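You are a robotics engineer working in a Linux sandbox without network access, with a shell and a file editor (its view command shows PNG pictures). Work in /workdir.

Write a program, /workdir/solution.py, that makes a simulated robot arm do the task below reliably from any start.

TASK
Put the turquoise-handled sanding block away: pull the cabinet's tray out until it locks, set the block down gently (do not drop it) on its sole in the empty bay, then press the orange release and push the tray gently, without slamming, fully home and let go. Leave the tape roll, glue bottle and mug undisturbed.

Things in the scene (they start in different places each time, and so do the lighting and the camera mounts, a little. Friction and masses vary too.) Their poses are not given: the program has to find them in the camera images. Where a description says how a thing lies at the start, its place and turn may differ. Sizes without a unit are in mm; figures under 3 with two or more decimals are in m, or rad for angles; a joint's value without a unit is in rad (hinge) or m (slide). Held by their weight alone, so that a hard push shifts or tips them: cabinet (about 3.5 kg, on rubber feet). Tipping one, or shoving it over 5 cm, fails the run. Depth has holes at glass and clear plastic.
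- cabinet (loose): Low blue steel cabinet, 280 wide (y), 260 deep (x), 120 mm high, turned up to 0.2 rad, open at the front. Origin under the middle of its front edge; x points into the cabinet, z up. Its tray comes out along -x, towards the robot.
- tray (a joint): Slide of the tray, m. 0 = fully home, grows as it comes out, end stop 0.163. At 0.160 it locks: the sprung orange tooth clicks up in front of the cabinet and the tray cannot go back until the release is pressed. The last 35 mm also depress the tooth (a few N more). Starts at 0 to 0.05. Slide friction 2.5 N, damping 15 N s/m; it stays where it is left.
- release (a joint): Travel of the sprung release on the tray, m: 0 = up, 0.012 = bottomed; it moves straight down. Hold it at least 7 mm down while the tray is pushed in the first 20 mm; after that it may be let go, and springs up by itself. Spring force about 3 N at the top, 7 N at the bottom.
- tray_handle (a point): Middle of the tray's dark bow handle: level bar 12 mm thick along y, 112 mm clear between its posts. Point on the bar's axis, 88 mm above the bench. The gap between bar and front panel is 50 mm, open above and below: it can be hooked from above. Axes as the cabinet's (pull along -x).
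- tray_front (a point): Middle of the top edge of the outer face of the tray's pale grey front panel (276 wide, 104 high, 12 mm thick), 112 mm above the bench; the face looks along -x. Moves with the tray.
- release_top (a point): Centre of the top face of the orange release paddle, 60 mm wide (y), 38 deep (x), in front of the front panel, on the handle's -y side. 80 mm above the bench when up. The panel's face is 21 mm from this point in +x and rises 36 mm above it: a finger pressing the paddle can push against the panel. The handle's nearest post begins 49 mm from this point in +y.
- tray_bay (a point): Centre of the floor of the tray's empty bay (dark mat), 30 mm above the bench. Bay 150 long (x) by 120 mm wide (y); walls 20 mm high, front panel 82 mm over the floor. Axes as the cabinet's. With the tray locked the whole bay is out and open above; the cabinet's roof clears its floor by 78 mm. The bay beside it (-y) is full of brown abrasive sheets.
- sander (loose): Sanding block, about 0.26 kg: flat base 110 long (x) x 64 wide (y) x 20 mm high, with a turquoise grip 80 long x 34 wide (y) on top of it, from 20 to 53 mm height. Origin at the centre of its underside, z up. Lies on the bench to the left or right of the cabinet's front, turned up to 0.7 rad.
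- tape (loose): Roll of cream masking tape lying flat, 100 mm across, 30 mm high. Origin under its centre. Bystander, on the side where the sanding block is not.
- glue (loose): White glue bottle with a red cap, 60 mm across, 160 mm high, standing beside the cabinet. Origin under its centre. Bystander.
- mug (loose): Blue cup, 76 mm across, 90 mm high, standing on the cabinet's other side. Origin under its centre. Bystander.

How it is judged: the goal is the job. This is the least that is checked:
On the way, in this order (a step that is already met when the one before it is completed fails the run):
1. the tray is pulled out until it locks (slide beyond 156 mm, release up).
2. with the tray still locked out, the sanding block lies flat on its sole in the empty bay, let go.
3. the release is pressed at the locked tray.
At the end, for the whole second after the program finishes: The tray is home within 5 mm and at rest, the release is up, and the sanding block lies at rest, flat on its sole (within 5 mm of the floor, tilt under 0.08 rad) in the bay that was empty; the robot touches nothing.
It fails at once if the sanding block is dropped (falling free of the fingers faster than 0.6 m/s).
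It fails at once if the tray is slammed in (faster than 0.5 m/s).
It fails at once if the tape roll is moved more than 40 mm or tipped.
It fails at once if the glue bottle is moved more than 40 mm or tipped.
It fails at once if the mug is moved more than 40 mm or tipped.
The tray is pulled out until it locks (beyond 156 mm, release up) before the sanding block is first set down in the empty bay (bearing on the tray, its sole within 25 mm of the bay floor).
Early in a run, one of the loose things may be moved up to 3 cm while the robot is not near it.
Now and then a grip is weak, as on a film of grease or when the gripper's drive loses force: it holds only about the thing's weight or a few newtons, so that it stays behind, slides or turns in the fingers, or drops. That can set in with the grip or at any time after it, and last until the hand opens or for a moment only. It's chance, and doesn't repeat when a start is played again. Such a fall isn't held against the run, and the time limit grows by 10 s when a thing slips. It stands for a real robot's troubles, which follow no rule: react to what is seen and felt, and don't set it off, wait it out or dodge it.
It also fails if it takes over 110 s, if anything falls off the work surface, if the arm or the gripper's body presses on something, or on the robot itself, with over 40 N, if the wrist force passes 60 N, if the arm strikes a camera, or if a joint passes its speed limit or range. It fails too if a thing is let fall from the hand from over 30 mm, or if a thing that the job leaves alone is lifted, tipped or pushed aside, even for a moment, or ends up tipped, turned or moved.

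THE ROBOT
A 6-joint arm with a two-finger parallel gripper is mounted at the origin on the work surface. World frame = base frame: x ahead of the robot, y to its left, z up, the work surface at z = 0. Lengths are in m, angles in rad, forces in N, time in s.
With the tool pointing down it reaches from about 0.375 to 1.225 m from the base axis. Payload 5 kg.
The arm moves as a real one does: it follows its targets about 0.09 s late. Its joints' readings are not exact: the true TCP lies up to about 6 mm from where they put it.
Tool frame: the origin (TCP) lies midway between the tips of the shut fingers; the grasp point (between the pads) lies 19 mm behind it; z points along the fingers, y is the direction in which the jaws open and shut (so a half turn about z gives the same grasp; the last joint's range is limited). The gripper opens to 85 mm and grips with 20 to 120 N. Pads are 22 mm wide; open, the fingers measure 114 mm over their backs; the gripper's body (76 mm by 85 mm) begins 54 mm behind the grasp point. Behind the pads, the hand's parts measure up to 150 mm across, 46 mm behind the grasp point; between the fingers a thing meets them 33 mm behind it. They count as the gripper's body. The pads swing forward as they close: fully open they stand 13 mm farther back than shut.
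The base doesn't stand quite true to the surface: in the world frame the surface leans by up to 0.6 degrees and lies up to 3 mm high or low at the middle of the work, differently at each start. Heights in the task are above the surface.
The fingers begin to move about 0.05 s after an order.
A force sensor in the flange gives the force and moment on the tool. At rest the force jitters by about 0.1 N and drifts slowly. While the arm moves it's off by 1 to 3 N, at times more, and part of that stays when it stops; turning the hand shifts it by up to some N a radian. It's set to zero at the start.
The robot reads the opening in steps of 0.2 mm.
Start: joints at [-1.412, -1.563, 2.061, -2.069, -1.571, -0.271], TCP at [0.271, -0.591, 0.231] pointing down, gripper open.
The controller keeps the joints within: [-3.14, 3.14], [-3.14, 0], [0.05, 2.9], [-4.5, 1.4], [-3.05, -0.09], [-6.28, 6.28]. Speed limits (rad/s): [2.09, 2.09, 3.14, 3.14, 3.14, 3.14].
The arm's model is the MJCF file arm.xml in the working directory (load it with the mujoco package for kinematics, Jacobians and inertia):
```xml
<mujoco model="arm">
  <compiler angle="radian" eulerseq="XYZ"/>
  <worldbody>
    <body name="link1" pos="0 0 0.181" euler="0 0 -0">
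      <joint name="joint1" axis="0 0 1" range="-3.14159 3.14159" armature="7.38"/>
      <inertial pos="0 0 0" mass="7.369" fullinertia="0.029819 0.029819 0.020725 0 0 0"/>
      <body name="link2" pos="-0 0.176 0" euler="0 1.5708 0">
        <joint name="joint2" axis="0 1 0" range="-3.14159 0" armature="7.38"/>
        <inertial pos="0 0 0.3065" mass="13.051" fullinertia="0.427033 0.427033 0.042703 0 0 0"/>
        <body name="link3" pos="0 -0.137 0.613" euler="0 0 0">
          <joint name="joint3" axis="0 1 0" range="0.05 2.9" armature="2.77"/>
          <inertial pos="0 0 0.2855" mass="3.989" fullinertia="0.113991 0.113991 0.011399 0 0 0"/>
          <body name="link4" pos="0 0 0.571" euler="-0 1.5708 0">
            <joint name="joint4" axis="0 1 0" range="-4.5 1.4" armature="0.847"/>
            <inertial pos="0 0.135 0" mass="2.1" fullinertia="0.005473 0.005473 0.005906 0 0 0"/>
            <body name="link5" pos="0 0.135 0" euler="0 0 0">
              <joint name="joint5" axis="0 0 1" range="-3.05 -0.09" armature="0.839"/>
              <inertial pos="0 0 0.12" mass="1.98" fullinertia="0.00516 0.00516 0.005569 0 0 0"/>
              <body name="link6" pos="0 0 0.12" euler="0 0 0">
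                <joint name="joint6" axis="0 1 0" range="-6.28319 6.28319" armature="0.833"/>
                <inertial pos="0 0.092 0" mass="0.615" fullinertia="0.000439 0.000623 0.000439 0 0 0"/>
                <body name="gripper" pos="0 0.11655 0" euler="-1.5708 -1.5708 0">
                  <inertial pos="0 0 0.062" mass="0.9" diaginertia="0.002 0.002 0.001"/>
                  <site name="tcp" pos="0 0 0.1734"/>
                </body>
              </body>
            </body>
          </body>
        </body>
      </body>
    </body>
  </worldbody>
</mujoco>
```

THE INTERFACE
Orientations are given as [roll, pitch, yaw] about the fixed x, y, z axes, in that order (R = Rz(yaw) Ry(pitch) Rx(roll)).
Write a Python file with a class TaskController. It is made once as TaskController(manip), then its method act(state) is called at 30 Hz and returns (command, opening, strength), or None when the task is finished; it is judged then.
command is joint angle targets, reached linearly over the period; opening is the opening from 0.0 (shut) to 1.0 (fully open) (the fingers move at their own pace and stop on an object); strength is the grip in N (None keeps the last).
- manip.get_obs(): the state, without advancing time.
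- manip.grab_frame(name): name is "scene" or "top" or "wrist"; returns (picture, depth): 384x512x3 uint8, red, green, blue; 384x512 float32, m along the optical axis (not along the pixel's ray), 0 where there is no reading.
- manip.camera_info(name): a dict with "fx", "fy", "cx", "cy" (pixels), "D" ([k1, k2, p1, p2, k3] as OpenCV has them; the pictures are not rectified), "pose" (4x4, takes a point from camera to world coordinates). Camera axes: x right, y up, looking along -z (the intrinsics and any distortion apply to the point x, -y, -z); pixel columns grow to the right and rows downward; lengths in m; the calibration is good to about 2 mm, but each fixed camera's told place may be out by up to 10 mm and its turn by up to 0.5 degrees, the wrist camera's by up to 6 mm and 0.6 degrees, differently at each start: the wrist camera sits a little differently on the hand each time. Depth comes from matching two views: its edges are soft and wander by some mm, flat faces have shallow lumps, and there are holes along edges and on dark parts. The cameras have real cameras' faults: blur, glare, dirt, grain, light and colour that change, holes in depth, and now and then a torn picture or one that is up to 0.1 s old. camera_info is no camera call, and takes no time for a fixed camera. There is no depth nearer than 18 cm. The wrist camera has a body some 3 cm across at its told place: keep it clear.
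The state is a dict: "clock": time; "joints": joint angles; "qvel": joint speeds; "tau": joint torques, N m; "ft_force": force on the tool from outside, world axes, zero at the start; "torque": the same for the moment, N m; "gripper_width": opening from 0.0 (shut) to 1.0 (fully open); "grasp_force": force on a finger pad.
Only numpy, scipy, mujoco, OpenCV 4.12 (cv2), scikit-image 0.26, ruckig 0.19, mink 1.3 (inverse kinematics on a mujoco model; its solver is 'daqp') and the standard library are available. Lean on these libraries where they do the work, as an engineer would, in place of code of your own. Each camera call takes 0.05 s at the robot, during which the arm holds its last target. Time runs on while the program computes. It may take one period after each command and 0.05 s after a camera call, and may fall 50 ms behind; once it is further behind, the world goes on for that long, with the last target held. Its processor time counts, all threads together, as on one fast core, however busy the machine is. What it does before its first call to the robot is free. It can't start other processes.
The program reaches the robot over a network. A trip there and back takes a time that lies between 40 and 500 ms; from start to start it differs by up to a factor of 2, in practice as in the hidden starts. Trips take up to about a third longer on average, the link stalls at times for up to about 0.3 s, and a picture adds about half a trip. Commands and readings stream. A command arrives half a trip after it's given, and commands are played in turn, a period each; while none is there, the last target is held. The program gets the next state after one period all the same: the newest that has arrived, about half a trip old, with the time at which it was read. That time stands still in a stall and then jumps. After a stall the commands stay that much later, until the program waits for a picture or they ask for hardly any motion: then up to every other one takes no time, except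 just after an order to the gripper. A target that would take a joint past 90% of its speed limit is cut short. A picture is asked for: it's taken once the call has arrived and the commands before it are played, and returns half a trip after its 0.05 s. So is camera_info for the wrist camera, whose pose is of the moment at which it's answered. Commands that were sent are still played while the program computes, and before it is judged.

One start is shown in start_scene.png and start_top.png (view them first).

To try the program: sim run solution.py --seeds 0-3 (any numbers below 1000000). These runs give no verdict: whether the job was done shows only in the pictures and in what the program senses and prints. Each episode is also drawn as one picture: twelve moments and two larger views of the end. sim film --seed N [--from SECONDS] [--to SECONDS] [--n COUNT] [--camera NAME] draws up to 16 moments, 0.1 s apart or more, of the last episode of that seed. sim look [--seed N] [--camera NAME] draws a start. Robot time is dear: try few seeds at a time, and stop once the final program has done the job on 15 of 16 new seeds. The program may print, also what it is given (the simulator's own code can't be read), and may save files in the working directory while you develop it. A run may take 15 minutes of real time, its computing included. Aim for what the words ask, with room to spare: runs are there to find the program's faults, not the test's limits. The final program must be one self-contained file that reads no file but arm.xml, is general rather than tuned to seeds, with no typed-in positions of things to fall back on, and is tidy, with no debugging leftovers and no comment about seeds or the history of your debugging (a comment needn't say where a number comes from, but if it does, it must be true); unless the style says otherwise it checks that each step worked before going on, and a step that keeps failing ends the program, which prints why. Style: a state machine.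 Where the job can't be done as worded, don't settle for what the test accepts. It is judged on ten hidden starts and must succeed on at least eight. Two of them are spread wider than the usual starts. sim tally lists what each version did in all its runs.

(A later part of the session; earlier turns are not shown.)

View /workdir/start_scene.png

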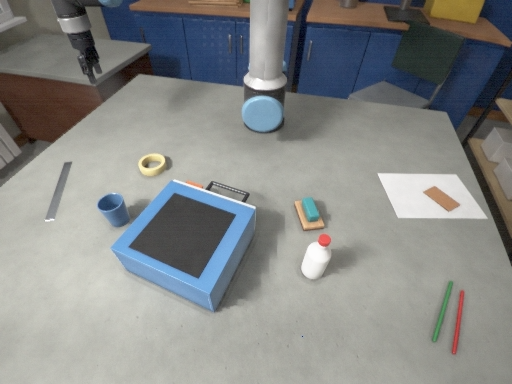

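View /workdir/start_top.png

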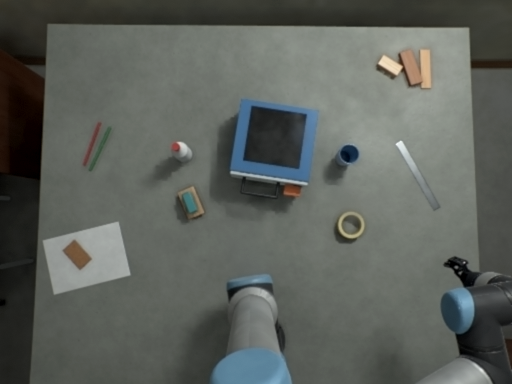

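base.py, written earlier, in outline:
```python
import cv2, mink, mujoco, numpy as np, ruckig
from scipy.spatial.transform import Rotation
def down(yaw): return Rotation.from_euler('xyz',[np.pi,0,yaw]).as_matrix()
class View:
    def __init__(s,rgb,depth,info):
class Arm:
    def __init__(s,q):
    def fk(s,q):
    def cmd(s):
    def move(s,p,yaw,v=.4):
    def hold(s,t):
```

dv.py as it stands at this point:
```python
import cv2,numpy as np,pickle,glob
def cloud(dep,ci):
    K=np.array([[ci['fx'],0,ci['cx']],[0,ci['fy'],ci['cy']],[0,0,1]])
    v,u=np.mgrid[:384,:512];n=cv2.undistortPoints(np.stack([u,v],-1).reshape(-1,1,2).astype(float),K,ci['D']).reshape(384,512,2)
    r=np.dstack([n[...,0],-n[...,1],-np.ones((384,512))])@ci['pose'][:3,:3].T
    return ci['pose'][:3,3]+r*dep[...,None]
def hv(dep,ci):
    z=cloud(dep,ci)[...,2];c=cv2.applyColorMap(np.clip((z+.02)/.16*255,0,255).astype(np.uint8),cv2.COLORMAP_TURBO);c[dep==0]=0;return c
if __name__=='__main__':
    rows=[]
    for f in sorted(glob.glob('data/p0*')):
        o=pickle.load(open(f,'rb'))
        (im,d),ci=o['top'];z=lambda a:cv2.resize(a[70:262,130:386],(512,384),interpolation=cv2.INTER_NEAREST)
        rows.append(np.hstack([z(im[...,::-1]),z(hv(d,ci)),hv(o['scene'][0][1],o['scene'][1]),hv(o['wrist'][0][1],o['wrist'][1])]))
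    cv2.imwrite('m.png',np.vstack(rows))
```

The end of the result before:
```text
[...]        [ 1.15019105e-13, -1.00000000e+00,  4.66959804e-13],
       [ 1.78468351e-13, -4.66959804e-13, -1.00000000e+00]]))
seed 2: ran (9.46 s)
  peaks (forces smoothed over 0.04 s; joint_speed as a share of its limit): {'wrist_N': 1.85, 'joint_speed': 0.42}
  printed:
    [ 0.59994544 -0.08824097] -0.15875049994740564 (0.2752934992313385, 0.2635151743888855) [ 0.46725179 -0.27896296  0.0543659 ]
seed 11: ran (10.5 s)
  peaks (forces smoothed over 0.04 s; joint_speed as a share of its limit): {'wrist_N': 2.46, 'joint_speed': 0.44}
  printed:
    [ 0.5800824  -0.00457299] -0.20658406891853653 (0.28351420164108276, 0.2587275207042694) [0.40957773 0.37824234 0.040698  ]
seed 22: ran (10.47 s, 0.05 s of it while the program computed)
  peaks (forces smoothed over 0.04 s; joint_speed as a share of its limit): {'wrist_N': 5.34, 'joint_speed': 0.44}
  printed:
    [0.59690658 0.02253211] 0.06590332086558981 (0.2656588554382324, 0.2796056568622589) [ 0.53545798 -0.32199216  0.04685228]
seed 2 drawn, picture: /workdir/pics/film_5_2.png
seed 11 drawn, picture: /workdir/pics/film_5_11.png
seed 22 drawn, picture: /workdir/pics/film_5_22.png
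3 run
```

```bash
cd /workdir; python3 -c "
from base import *
from dv import hv
import pickle,glob
np.set_printoptions(precision=4,suppress=True,linewidth=200)
R=[]
for f in sorted(glob.glob('data/p1*')):
    L,fr=pickle.load(open(f,'rb'))
    for n,im,d,ci in fr: v=View(im,d,ci);print(n,v.plane,v.plane@[*v.eye[:2],1])
    R.append(np.hstack([fr[2][1][...,::-1],hv(*fr[2][2:]),fr[3][1][...,::-1],hv(*fr[3][2:])]))
cv2.imwrite('m.png',np.vstack(R))
print(L[75:160:2])
"
```

View /workdir/m.png

```text
top [-0.0016 -0.0044 -0.0071] -0.007872430088932963
wrist [-0.0036 -0.009  -0.0036] -0.00575210314200621
wrist [-0.0038 -0.009  -0.0036] -0.005791056093446089
wrist [-0.0044 -0.0121 -0.0007] -0.00767222407274094
top [-0.0021 -0.0012 -0.0015] -0.002433290018074518
wrist [-0.0042 -0.0016 -0.0027] -0.005325886486834892
wrist [-0.0038 -0.0015 -0.0028] -0.005238559575451699
wrist [-0.002   0.0003 -0.0026] -0.0038850758762818322
top [0.005  0.0087 0.0046] 0.0071513558906530035
wrist [-0.0026  0.0048  0.0001] -0.0019329291846144334
wrist [-0.0025  0.0049  0.0001] -0.0019258360691434223
wrist [-0.0002  0.0065 -0.0015] -0.0032881181424915407
[[ 2.7417  0.531  -0.1106  0.3     0.4997 -0.169   0.3001  1.396   4.1277 -1.7648  1.0012  0.    ]
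 [ 2.8     0.5348 -0.1036  0.3     0.5092 -0.1511  0.3001 -0.7232  2.5686 -2.6684  1.0012  0.    ]
 [ 2.8833  0.5367 -0.1     0.3     0.5205 -0.1301  0.3001 -1.0901  4.1318 -0.4892  1.0012  0.    ]
 [ 2.95    0.5374 -0.0987  0.3     0.5273 -0.1173  0.3     0.2649  2.2854  0.5195  1.0012  0.    ]
 [ 3.0167  0.5375 -0.0985  0.3     0.5323 -0.1082  0.3     0.7821  2.5509 -0.2758  1.0012  0.    ]
 [ 3.075   0.5375 -0.0985  0.3     0.5351 -0.1029  0.3001  0.3899  2.641  -0.1182  1.0012  0.    ]
 [ 3.15    0.5375 -0.0985  0.3     0.5369 -0.0996  0.3     1.0871  2.3461  0.4763  1.0012  0.    ]
 [ 3.1917  0.5375 -0.0985  0.3     0.5373 -0.0988  0.3    -0.0555  2.1465  0.2115  1.0012  0.    ]
 [ 3.2667  0.5375 -0.0985  0.3     0.5375 -0.0985  0.3    -0.2405  1.6436  0.2519  1.0012  0.    ]
 [ 3.35    0.5375 -0.0985  0.3     0.5375 -0.0985  0.3     0.1161  1.3964  0.3495  1.0012  0.    ]
 [ 3.425   0.5375 -0.0985  0.3     0.5375 -0.0985  0.3     0.1816  1.3392  0.282   1.0012  0.    ]
 [ 3.4833  0.5375 -0.0985  0.3     0.5376 -0.0985  0.3     0.1756  1.9349  0.2327  1.0012  0.    ]
 [ 3.55    0.5375 -0.0985  0.3     0.5375 -0.0985  0.3     0.1113  1.4092  0.3553  1.0012  0.    ]
 [ 3.6083  0.5375 -0.0985  0.3     0.5375 -0.0985  0.3    -0.2044  1.4538  0.3817  1.0012  0.    ]
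 [ 3.6833  0.5375 -0.0985  0.3     0.5375 -0.0985  0.3    -0.2076  1.2738  0.455   1.0012  0.    ]
 [ 4.175   0.5375 -0.0985  0.3     0.5375 -0.0985  0.3     0.1502  1.5037  0.2849  1.0012  0.    ]
 [ 4.25    0.5375 -0.0985  0.3     0.5375 -0.0985  0.3    -0.0716  1.472  -0.1128  1.0012  0.    ]
 [ 4.3083  0.5375 -0.0985  0.3     0.5375 -0.0985  0.3     0.0848  1.4713  0.1845  1.0012  0.    ]
 [ 4.375   0.5375 -0.0985  0.3     0.5375 -0.0985  0.3     0.0815  1.7372  0.3066  0.9344  0.    ]
 [ 4.4417  0.5375 -0.0985  0.3     0.5375 -0.0985  0.3     0.2042  1.6533 -0.0759  0.8303  0.    ]
 [ 4.5083  0.5375 -0.0985  0.3     0.5375 -0.0985  0.3     0.1694  1.748   0.2791  0.7208  0.    ]
 [ 4.55    0.5375 -0.0985  0.3     0.5375 -0.0985  0.3     0.4478  1.5485  0.2155  0.6488  0.    ]
 [ 4.6417  0.5375 -0.0985  0.3     0.5375 -0.0985  0.3     0.1874  1.691   0.7105  0.4832  0.    ]
 [ 4.7083  0.5375 -0.0985  0.3     0.5375 -0.0985  0.3    -0.0334  1.7015  0.4372  0.3604  0.    ]
 [ 4.7333  0.5375 -0.0985  0.3     0.5376 -0.0985  0.3     0.2798  1.8136  0.6366  0.315   0.    ]
 [ 4.7333  0.5375 -0.0985  0.3     0.5376 -0.0985  0.3     0.2798  1.8136  0.6366  0.315   0.    ]
 [ 4.8833  0.5375 -0.0985  0.3     0.5375 -0.0985  0.3     0.1361  1.6551  0.3287  0.04    0.    ]
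 [ 4.975   0.5375 -0.0985  0.3     0.5375 -0.0985  0.3     0.0316  1.5196  0.3339  0.      0.    ]
 [ 5.05    0.5375 -0.0985  0.3     0.5375 -0.0985  0.3    -0.0605  1.6858  0.6219  0.      0.    ]
 [ 5.0833  0.5375 -0.0985  0.3     0.5375 -0.0985  0.3     0.2354  1.5063  0.253   0.      0.    ]
 [ 5.175   0.5375 -0.0985  0.3     0.5375 -0.0985  0.3     0.0706  2.0796  0.2833  0.      0.    ]
 [ 5.2417  0.5375 -0.0985  0.3     0.5375 -0.0985  0.3     0.1617  1.7209 -0.0079  0.      0.    ]
 [ 5.2833  0.5375 -0.0985  0.3     0.5375 -0.0985  0.3     0.0084  1.4587  0.9595  0.      0.    ]
 [ 5.7667  0.5375 -0.0985  0.3     0.5375 -0.0985  0.3     0.1437  1.3854  0.5547  0.      0.    ]
 [ 5.825   0.5372 -0.0992  0.2996  0.5375 -0.0985  0.3     0.3939  1.5379  0.6057  0.      0.    ]
 [ 5.8833  0.536  -0.1016  0.2983  0.5375 -0.0985  0.3     0.4357  1.5343  0.2856  0.      0.    ]
 [ 5.9667  0.5333 -0.1069  0.2953  0.5375 -0.0986  0.3     0.107   1.6731  0.4589  0.0694  0.    ]
 [ 6.025   0.5289 -0.1158  0.2904  0.5373 -0.099   0.2998  0.4152  2.4189  0.8673  0.1709  0.    ]
 [ 6.1     0.5226 -0.1283  0.2835  0.5364 -0.101   0.2987  0.1893  3.1935  0.3623  0.3017  0.    ]
 [ 6.1417  0.5147 -0.1442  0.2747  0.5352 -0.1033  0.2975  0.1679  3.3143  0.5552  0.3738  0.    ]
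 [ 6.2333  0.5054 -0.1628  0.2644  0.5304 -0.1129  0.2921  0.5147  3.1299  0.6728  0.5366  0.    ]
 [ 6.2917  0.4953 -0.183   0.2532  0.5257 -0.1225  0.2869  1.1411  3.3287  0.9464  0.6354  0.    ]
 [ 6.35    0.485  -0.2034  0.2418  0.5197 -0.1348  0.2802  0.3346  6.5631  0.9466  0.6488  0.    ]]
```

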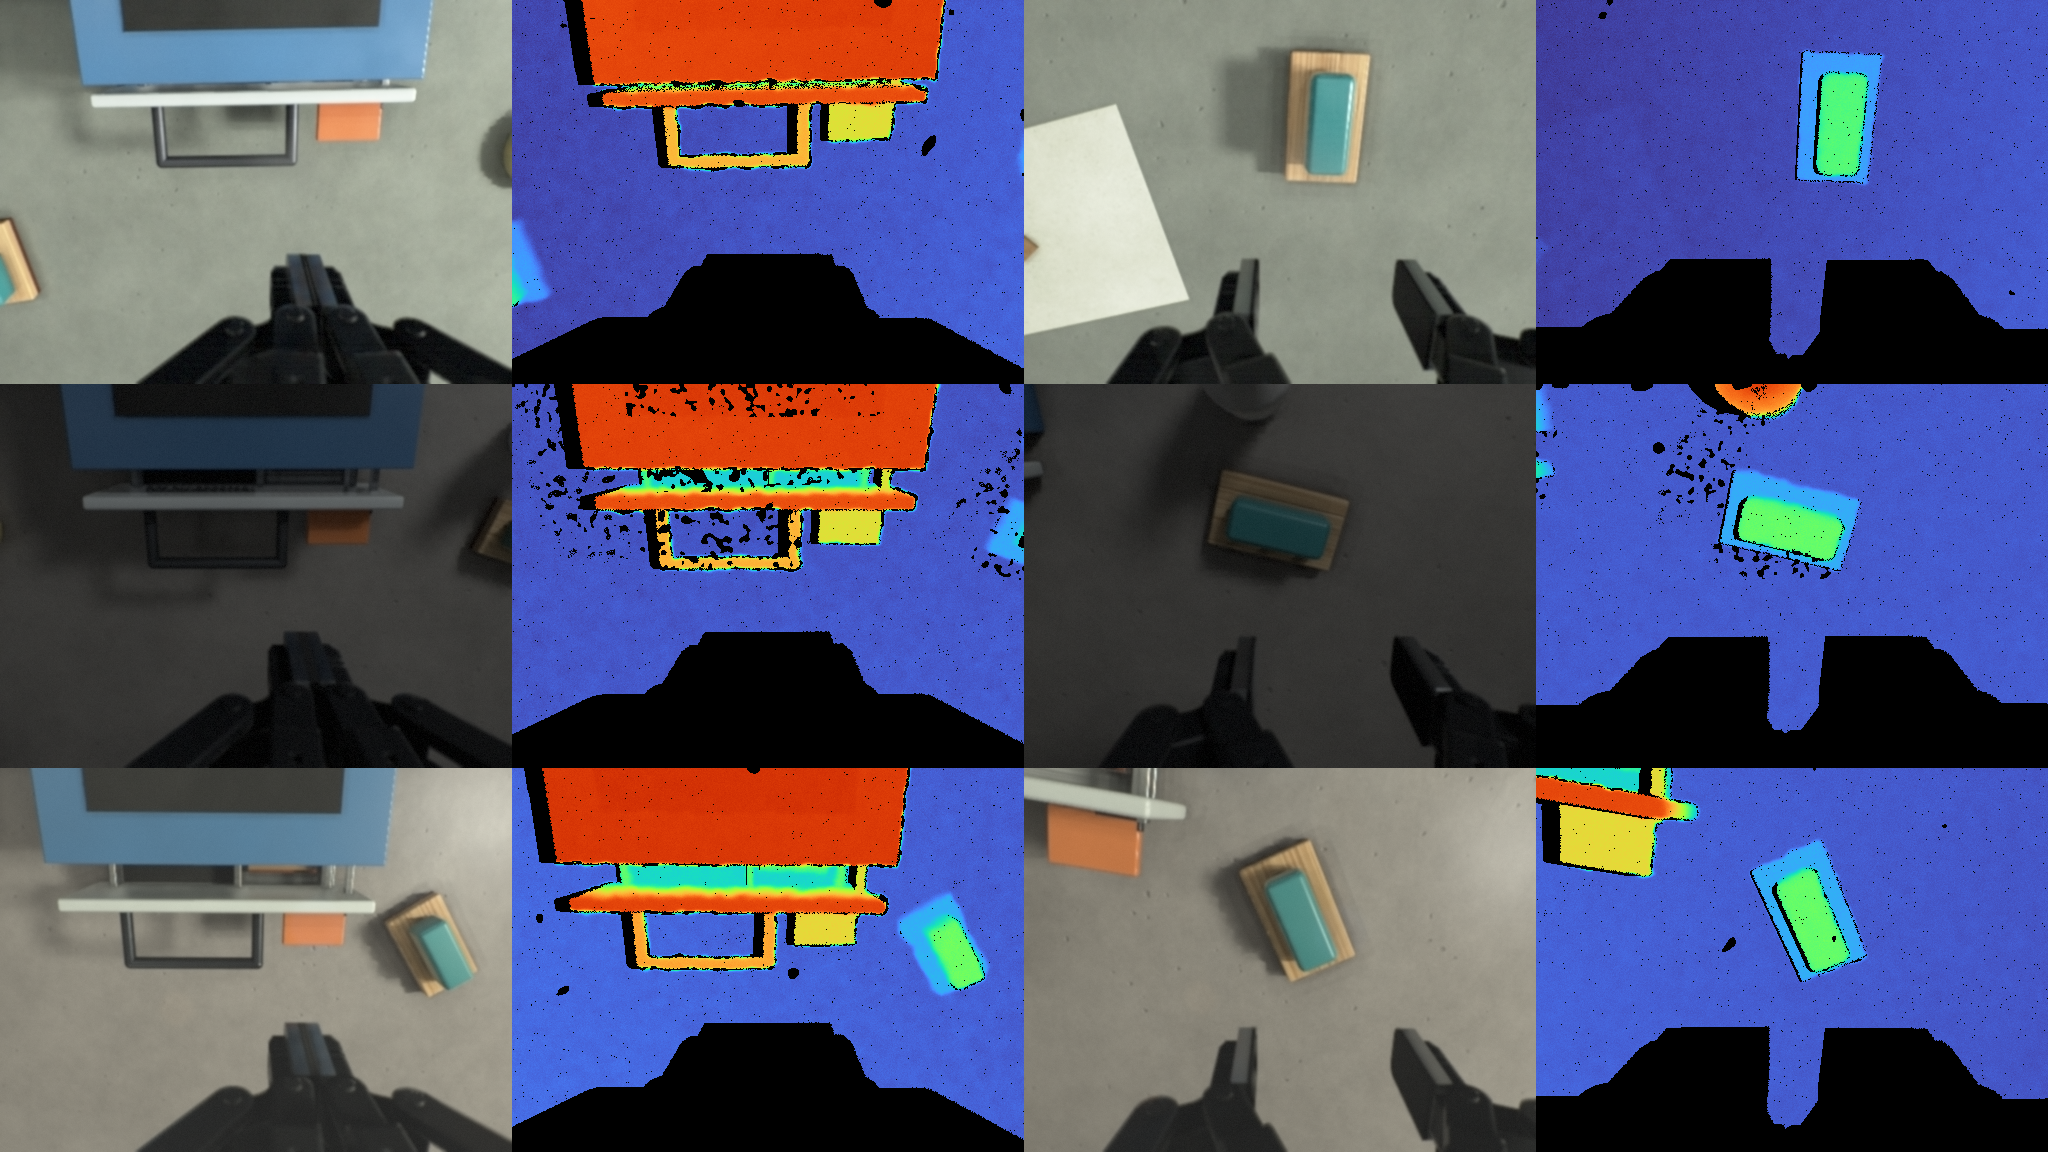

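```bash
cd /workdir; cat > t1.py <<'E'
from base import *
import pickle,glob
np.set_printoptions(precision=4,suppress=True,linewidth=200)
def level(v,h):
    n=np.array([-v.plane[0],-v.plane[1],1]);t=(v.plane[2]+h-n@v.eye)/(v.rays@n);return (v.eye+v.rays*t[...,None])[...,:2]
for f in sorted(glob.glob('data/p1*')):
    L,fr=pickle.load(open(f,'rb'))
    o,yaw,_,_=coarse(View(*fr[0][1:]))
    for k in(1,2):
        v=View(*fr[k][1:]);c=cv2.GaussianBlur(v.rgb.astype(np.float32),(0,0),.8);w=np.median(c[abs(v.height)<.004],0);c=c/w
        hsv=cv2.cvtColor(c,cv2.COLOR_RGB2HSV)
        m=(abs(hsv[...,0]-213)<20)&(hsv[...,1]>.25)
        ct=max(cv2.findContours(m.astype(np.uint8),cv2.RETR_EXTERNAL,cv2.CHAIN_APPROX_NONE)[0],key=cv2.contourArea)[:,0]
        P=level(v,.12)[ct[:,1],ct[:,0]]
        for it in range(2):
            R=np.array([[np.cos(yaw),-np.sin(yaw)],[np.sin(yaw),np.cos(yaw)]]);q=(P-o)@R
            e=q[(abs(q[:,0])<.02)&(abs(q[:,1])<.12)];a,b=np.polyfit(e[:,1],e[:,0],1)
            s=[np.median(q[(q[:,0]>.01)&(abs(q[:,1]-y)<.02),1]) for y in(-.14,.14)]
            o=o+R@[b,np.mean(s)];yaw-=a
        print(o,yaw,np.diff(s),'roof h',np.nanmedian(v.height[m]),'hsv',np.median(hsv[m],0),w)
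        m=(abs(hsv[...,0]-20)<20)&(hsv[...,1]>.35)&~(abs(v.height-.08)>.02);q=(level(v,.08)-o)@R;m&=(abs(q[...,1]+.09)<.05)&(q[...,0]>-.12)&(q[...,0]<-.01)
        print(' paddle',np.percentile(q[m],[1,99],axis=0).T.ravel(),np.nanmedian(v.height[m]),np.median(hsv[m],0))
        q=(v.points[...,:2]-o)@R
        m=(abs(v.height-.113)<.006)&(q[...,0]<-.004)&(abs(q[...,1])<.15);print(' panel',np.percentile(q[m],[2,98],axis=0).T.ravel(),np.median(v.height[m]))
        m=(abs(v.height-.09)<.008)&(q[...,0]<np.percentile(q[m][:,0],2)-.045)&(abs(q[...,1])<.15);print(' bar',np.percentile(q[m],[2,50,98],axis=0).T.ravel(),np.median(v.height[m]))
    for k in (0,3):
        v=View(*fr[k][1:]);c=cv2.GaussianBlur(v.rgb.astype(np.float32),(0,0),.8);w=np.median(c[abs(v.height)<.004],0);hsv=cv2.cvtColor(c/w,cv2.COLOR_RGB2HSV)
        m=(abs(hsv[...,0]-180)<18)&(hsv[...,1]>.25)&(abs(v.height-.05)<.02);print(' grip',m.sum(),np.percentile(hsv[m],[5,50,95],axis=0).T.ravel(),np.median(v.height[m]))
E
python3 t1.py
```

```text
[ 0.5791 -0.0077] -0.18225824389376163 [0.2795] roof h 0.12023011973005647 hsv [214.3011   0.4755   1.2962] [147.1372 153.119  138.8061]
 paddle [-0.0578 -0.024  -0.1202 -0.0625] 0.08014664436769554 [17.4101  0.5649  1.5597]
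 panel [-0.0173 -0.0059 -0.1288  0.1298] 0.11541326344883339
 bar [-0.0796 -0.0721 -0.0637 -0.0398  0.0264  0.0893] 0.09303045945004056
[ 0.5791 -0.0077] -0.18193576284090313 [0.2795] roof h 0.1202849459357786 hsv [214.3349   0.4668   1.2789] [154.4206 160.6005 145.6844]
 paddle [-0.0577 -0.0241 -0.12   -0.0625] 0.08014223235456953 [17.9096  0.5561  1.5237]
 panel [-0.0177 -0.0061 -0.1276  0.1293] 0.11556479205574229
 bar [-0.0795 -0.072  -0.0638 -0.0398  0.0245  0.0891] 0.09302552073164022
 grip 85 [188.3112 189.9811 190.9121   0.2637   0.3159   0.3501   1.1134   1.1839   1.2411] 0.05221871415795211
 grip 3689 [187.9638 190.1443 191.8145   0.3048   0.4662   0.5105   0.7398   1.1185   1.2929] 0.05279291838483972
[0.5924 0.026 ] 0.0746408313525456 [0.2814] roof h 0.12051879217745726 hsv [212.1971   0.5456   1.3561] [53.2283 52.6262 50.6915]
 paddle [-0.072  -0.0404 -0.1203 -0.0611] 0.08024967341888131 [22.1726  0.6222  1.1304]
 panel [-0.0318 -0.0195 -0.1293  0.1306] 0.11564253559642387
 bar [-0.0936 -0.0858 -0.0782 -0.0396  0.0198  0.0907] 0.0932387786941388
[0.5923 0.0259] 0.07864716039806328 [0.2813] roof h 0.12041031836263609 hsv [212.2486   0.5412   1.3627] [54.537  53.938  51.9618]
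 paddle [-0.0721 -0.0404 -0.12   -0.0609] 0.08025697865076065 [22.2614  0.6182  1.1279]
 panel [-0.0316 -0.0193 -0.1297  0.1309] 0.11554079177781633
 bar [-0.0935 -0.0858 -0.0781 -0.0389  0.021   0.0903] 0.0930356877132626
 grip 154 [171.9811 185.5041 187.7565   0.2728   0.4164   0.5027   0.5884   1.0874   1.2678] 0.0509685533400516
 grip 4218 [181.9785 187.7243 188.7392   0.3545   0.5908   0.6256   0.7361   1.1049   1.3269] 0.05262556819635995
numpy/_core/fromnumeric.py:3860: RuntimeWarning: Mean of empty slice.
  return _methods._mean(a, axis=axis, dtype=dtype,
numpy/_core/_methods.py:144: RuntimeWarning: invalid value encountered in scalar divide
  ret = ret.dtype.type(ret / rcount)
Traceback (most recent call last):
  File "/workdir/t1.py", line 17, in <module>
    e=q[(abs(q[:,0])<.02)&(abs(q[:,1])<.12)];a,b=np.polyfit(e[:,1],e[:,0],1)
                                                 ~~~~~~~~~~^^^^^^^^^^^^^^^^^
TypeError: expected non-empty vector for x
```

```bash
cd /workdir; cat >> base.py <<'E'
def level(v,h):
    n=np.array([-v.plane[0],-v.plane[1],1]);t=(v.plane[2]+h-n@v.eye)/(v.rays@n);return (v.eye+v.rays*t[...,None])[...,:2]
def fine(v,o,yaw):
    c=cv2.GaussianBlur(v.rgb.astype(np.float32),(0,0),.8);w=np.median(c[abs(v.height)<.004],0);c=c/w
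    hsv=cv2.cvtColor(c,cv2.COLOR_RGB2HSV)
    m=(abs(hsv[...,0]-213)<20)&(hsv[...,1]>.25)&(cv2.dilate((abs(v.height-.12)<.008).astype(np.uint8),np.ones((15,15)))>0)
    ct=max(cv2.findContours(m.astype(np.uint8),cv2.RETR_EXTERNAL,cv2.CHAIN_APPROX_NONE)[0],key=cv2.contourArea)[:,0]
    P=level(v,.12)[ct[:,1],ct[:,0]]
    for it in range(2):
        R=np.array([[np.cos(yaw),-np.sin(yaw)],[np.sin(yaw),np.cos(yaw)]]);q=(P-o)@R
        e=q[(abs(q[:,0])<.02)&(abs(q[:,1])<.12)];a,b=np.polyfit(e[:,1],e[:,0],1)
        s=[np.median(q[(q[:,0]>.01)&(abs(q[:,1]-y)<.02),1]) for y in(-.14,.14)]
        o=o+R@[b,np.mean(s)];yaw-=a
    m=(abs(hsv[...,0]-20)<20)&(hsv[...,1]>.35)&~(abs(v.height-.08)>.02);q=(level(v,.08)-o)@R;m&=(abs(q[...,1]+.09)<.04)&(q[...,0]>-.25)&(q[...,0]<-.01)
    return o,yaw,np.percentile(q[m][:,0],1)+.04
E
cat base.py > probe2.py; sed -n '/^import pickle/,/def run/p' probe1.py | sed 's/p1_/p2_/' >> probe2.py; cat >> probe2.py <<'E'
        a=s.a;o,yaw,sz,b=coarse(s.look('top'));pl=np.zeros(3)
        def W(x,y,z):
            p=o+np.array([[np.cos(yaw),-np.sin(yaw)],[np.sin(yaw),np.cos(yaw)]])@[x,y];return np.array([*p,z+pl@[*p,1]])
        def creep(d,lim,dist,v=.003):
            for _ in range(int(dist/v/DT)):
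                if -(s.st['ft_force']-f0)@d>lim: break
                a.pos=a.pos+d*v*DT;yield a.cmd()
            print('stop',len(s.log));yield from a.hold(.7)
        a.opening=0
        yield from a.move(W(-.06,-.02,.3),yaw);yield from a.hold(.6);v=s.look('wrist');pl=v.plane;o,yaw,f=fine(v,o,yaw);print(o,yaw,f)
        yield from a.move(W(f-.025,.025,.14),yaw);yield from a.move(W(f-.025,.025,.07),yaw,.06);yield from a.hold(.7);f0=s.st['ft_force'];print('pull',len(s.log))
        ex=np.array([np.cos(yaw),np.sin(yaw),0])
        yield from a.move(W(-.012-.15-.039,.025,.07),yaw,.05)
        yield from creep(-ex,11,.025)
        yield from a.move(a.pos+.008*ex,yaw);yield from a.move(a.pos+[0,0,.08],yaw)
        yield from a.move(W(-.10,-.02,.33),yaw);yield from a.hold(.6);v=s.look('wrist');o,yaw,f=fine(v,o,yaw);print(o,yaw,f);s.look('scene');s.look('top')
        yield from a.move(W(-.08,-.02,.22),yaw);yield from a.hold(.6);v=s.look('wrist')
        yield from a.move(W(f-.023,-.09,.14),yaw);yield from a.move(W(f-.023,-.09,.09),yaw,.06);yield from a.hold(.7);f0=s.st['ft_force'];print('press',len(s.log))
        yield from creep(np.array([0,0,-1.]),10,.03,.005)
        yield from a.move(a.pos+[0,0,.0035],yaw);print('push',len(s.log))
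        yield from creep(ex,14,.05,.015)
        yield from a.move(a.pos+[0,0,.02],yaw,.05)
        yield from a.move(W(-.035,-.09,.09),yaw,.05)
        yield from creep(ex,8,.025)
        yield from a.move(a.pos-.008*ex,yaw);yield from a.move(a.pos+[0,0,.08],yaw)
        yield from a.move(W(-.06,-.02,.3),yaw);yield from a.hold(.6);v=s.look('wrist');print(fine(v,o,yaw))
E
sim run probe2.py --seeds 2; python3 -c "
from base import *
from dv import hv
import pickle,glob
L,fr=pickle.load(open(glob.glob('data/p2*')[0],'rb'))
cv2.imwrite('m.png',np.vstack([np.hstack([fr[k][1][...,::-1] for k in (2,5,3,4)]),np.hstack([hv(*fr[k][2:]) for k in (2,5,3)]+[fr[6][1][...,::-1]])]))
I=np.full((800,1800,3),255,np.uint8);x=np.arange(len(L))*1800/len(L)
for g in range(-35,40,5): cv2.line(I,(0,400-g*10),(1800,400-g*10),(220,)*3);cv2.putText(I,str(g),(0,400-g*10),0,.4,0)
for k in range(0,len(L),100): cv2.putText(I,str(k),(int(x[k]),790),0,.4,0)
for j,c in zip((7,8,9),((0,0,255),(0,160,0),(255,0,0))): cv2.polylines(I,[np.c_[x,400-L[:,j]*10].astype(np.int32)],0,c)
cv2.imwrite('m2.png',I)"
```

View /workdir/m.png

View /workdir/m2.png

```text
seed 2: stopped at 3.29 s: the program stopped with an error, or used up its computing time (3.29 s)
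  peaks (forces smoothed over 0.04 s; joint_speed as a share of its limit): {'wrist_N': 1.55, 'joint_speed': 0.42}
  printed:
    numpy/_core/fromnumeric.py:3860: RuntimeWarning: Mean of empty slice.
      return _methods._mean(a, axis=axis, dtype=dtype,
    numpy/_core/_methods.py:144: RuntimeWarning: invalid value encountered in scalar divide
      ret = ret.dtype.type(ret / rcount)
    Traceback (most recent call last):
      File "/workdir/probe2.py", line 67, in act
        r=next(s.g,None)
      File "/workdir/probe2.py", line 82, in run
        yield from a.move(W(-.06,-.02,.3),yaw);yield from a.hold(.6);v=s.look('wrist');pl=v.plane;o,yaw,f=fine(v,o,yaw);print(o,yaw,f)
                                                                                                          ~~~~^^^^^^^^^
      File "/workdir/probe2.py", line 55, in fine
        e=q[(abs(q[:,0])<.02)&(abs(q[:,1])<.12)];a,b=np.polyfit(e[:,1],e[:,0],1)
                                                     ~~~~~~~~~~^^^^^^^^^^^^^^^^^
    TypeError: expected non-empty vector for x
seed 2 drawn, picture: /workdir/pics/film_6_2.png
1 run
Traceback (most recent call last):
  File "<string>", line 5, in <module>
    L,fr=pickle.load(open(glob.glob('data/p2*')[0],'rb'))
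                          ~~~~~~~~~~~~~~~~~~~~~^^^
IndexError: list index out of range
```

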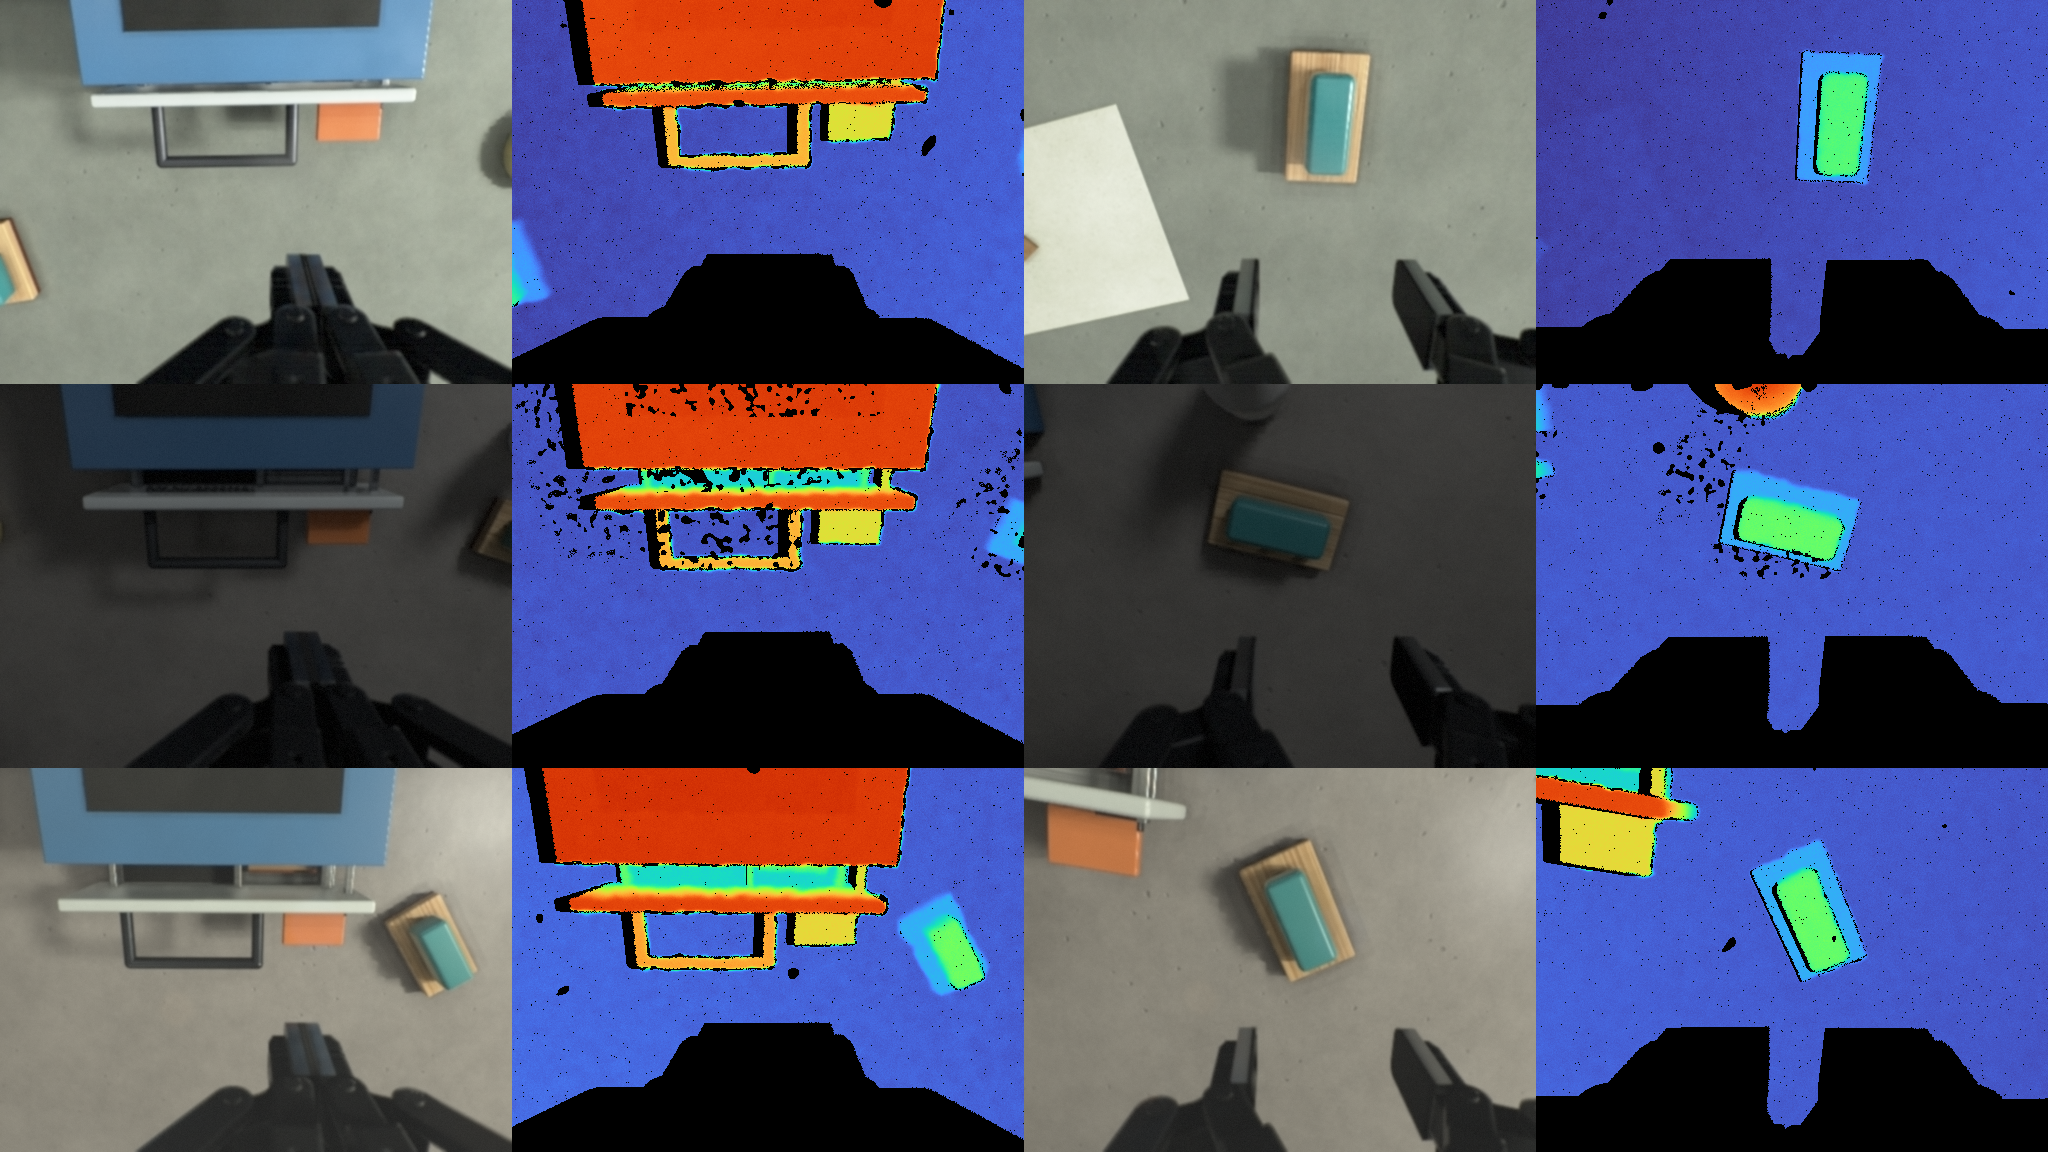

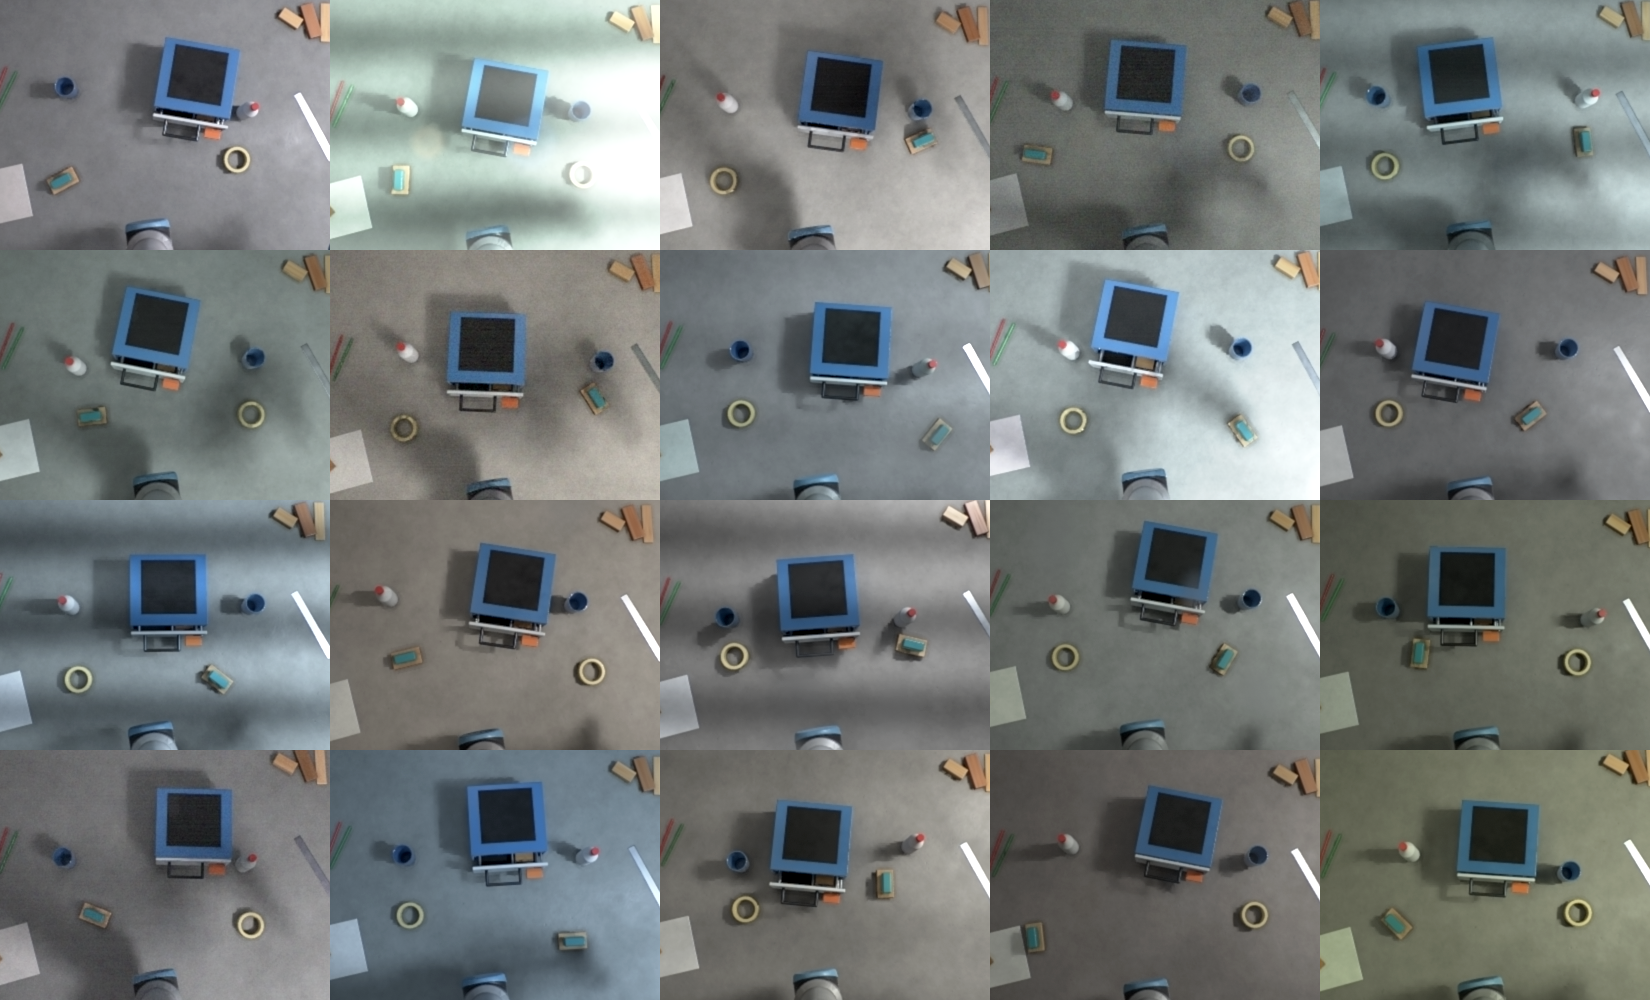

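```bash
cd /workdir; cat > t2.py <<'E'
from base import *
import pickle,glob
for f in sorted(glob.glob('data/p1*')):
    L,fr=pickle.load(open(f,'rb'))
    o,yaw,_,_=coarse(View(*fr[0][1:]));v=View(*fr[1][1:])
    c=cv2.GaussianBlur(v.rgb.astype(np.float32),(0,0),.8);w=np.median(c[abs(v.height)<.004],0);hsv=cv2.cvtColor(c/w,cv2.COLOR_RGB2HSV)
    R=np.array([[np.cos(yaw),-np.sin(yaw)],[np.sin(yaw),np.cos(yaw)]])
    q=(v.points[abs(v.height-.121)<.002][:,:2]-o)@R
    print(hsv[65,250],w,o,yaw,np.percentile(q,[1,99],axis=0))
E
python3 t2.py
```

```text
[213.61772      0.50730133   1.34749   ] [147.13718 153.11896 138.80606] [ 0.5800824  -0.00457299] -0.20658406891853653 [[ 0.00294685 -0.13737343]
 [ 0.06139671  0.13384289]]
[211.27888      0.59206724   1.3326964 ] [53.228302 52.626232 50.691463] [0.59690658 0.02253211] 0.06590332086558981 [[ 0.00135159 -0.13115662]
 [ 0.06132471  0.14102069]]
[210.00029      0.49247774   1.1615237 ] [147.85703 143.38834 130.16492] [ 0.59994544 -0.08824097] -0.15875049994740564 [[-0.00725134 -0.10839014]
 [ 0.0609921   0.16207058]]
```

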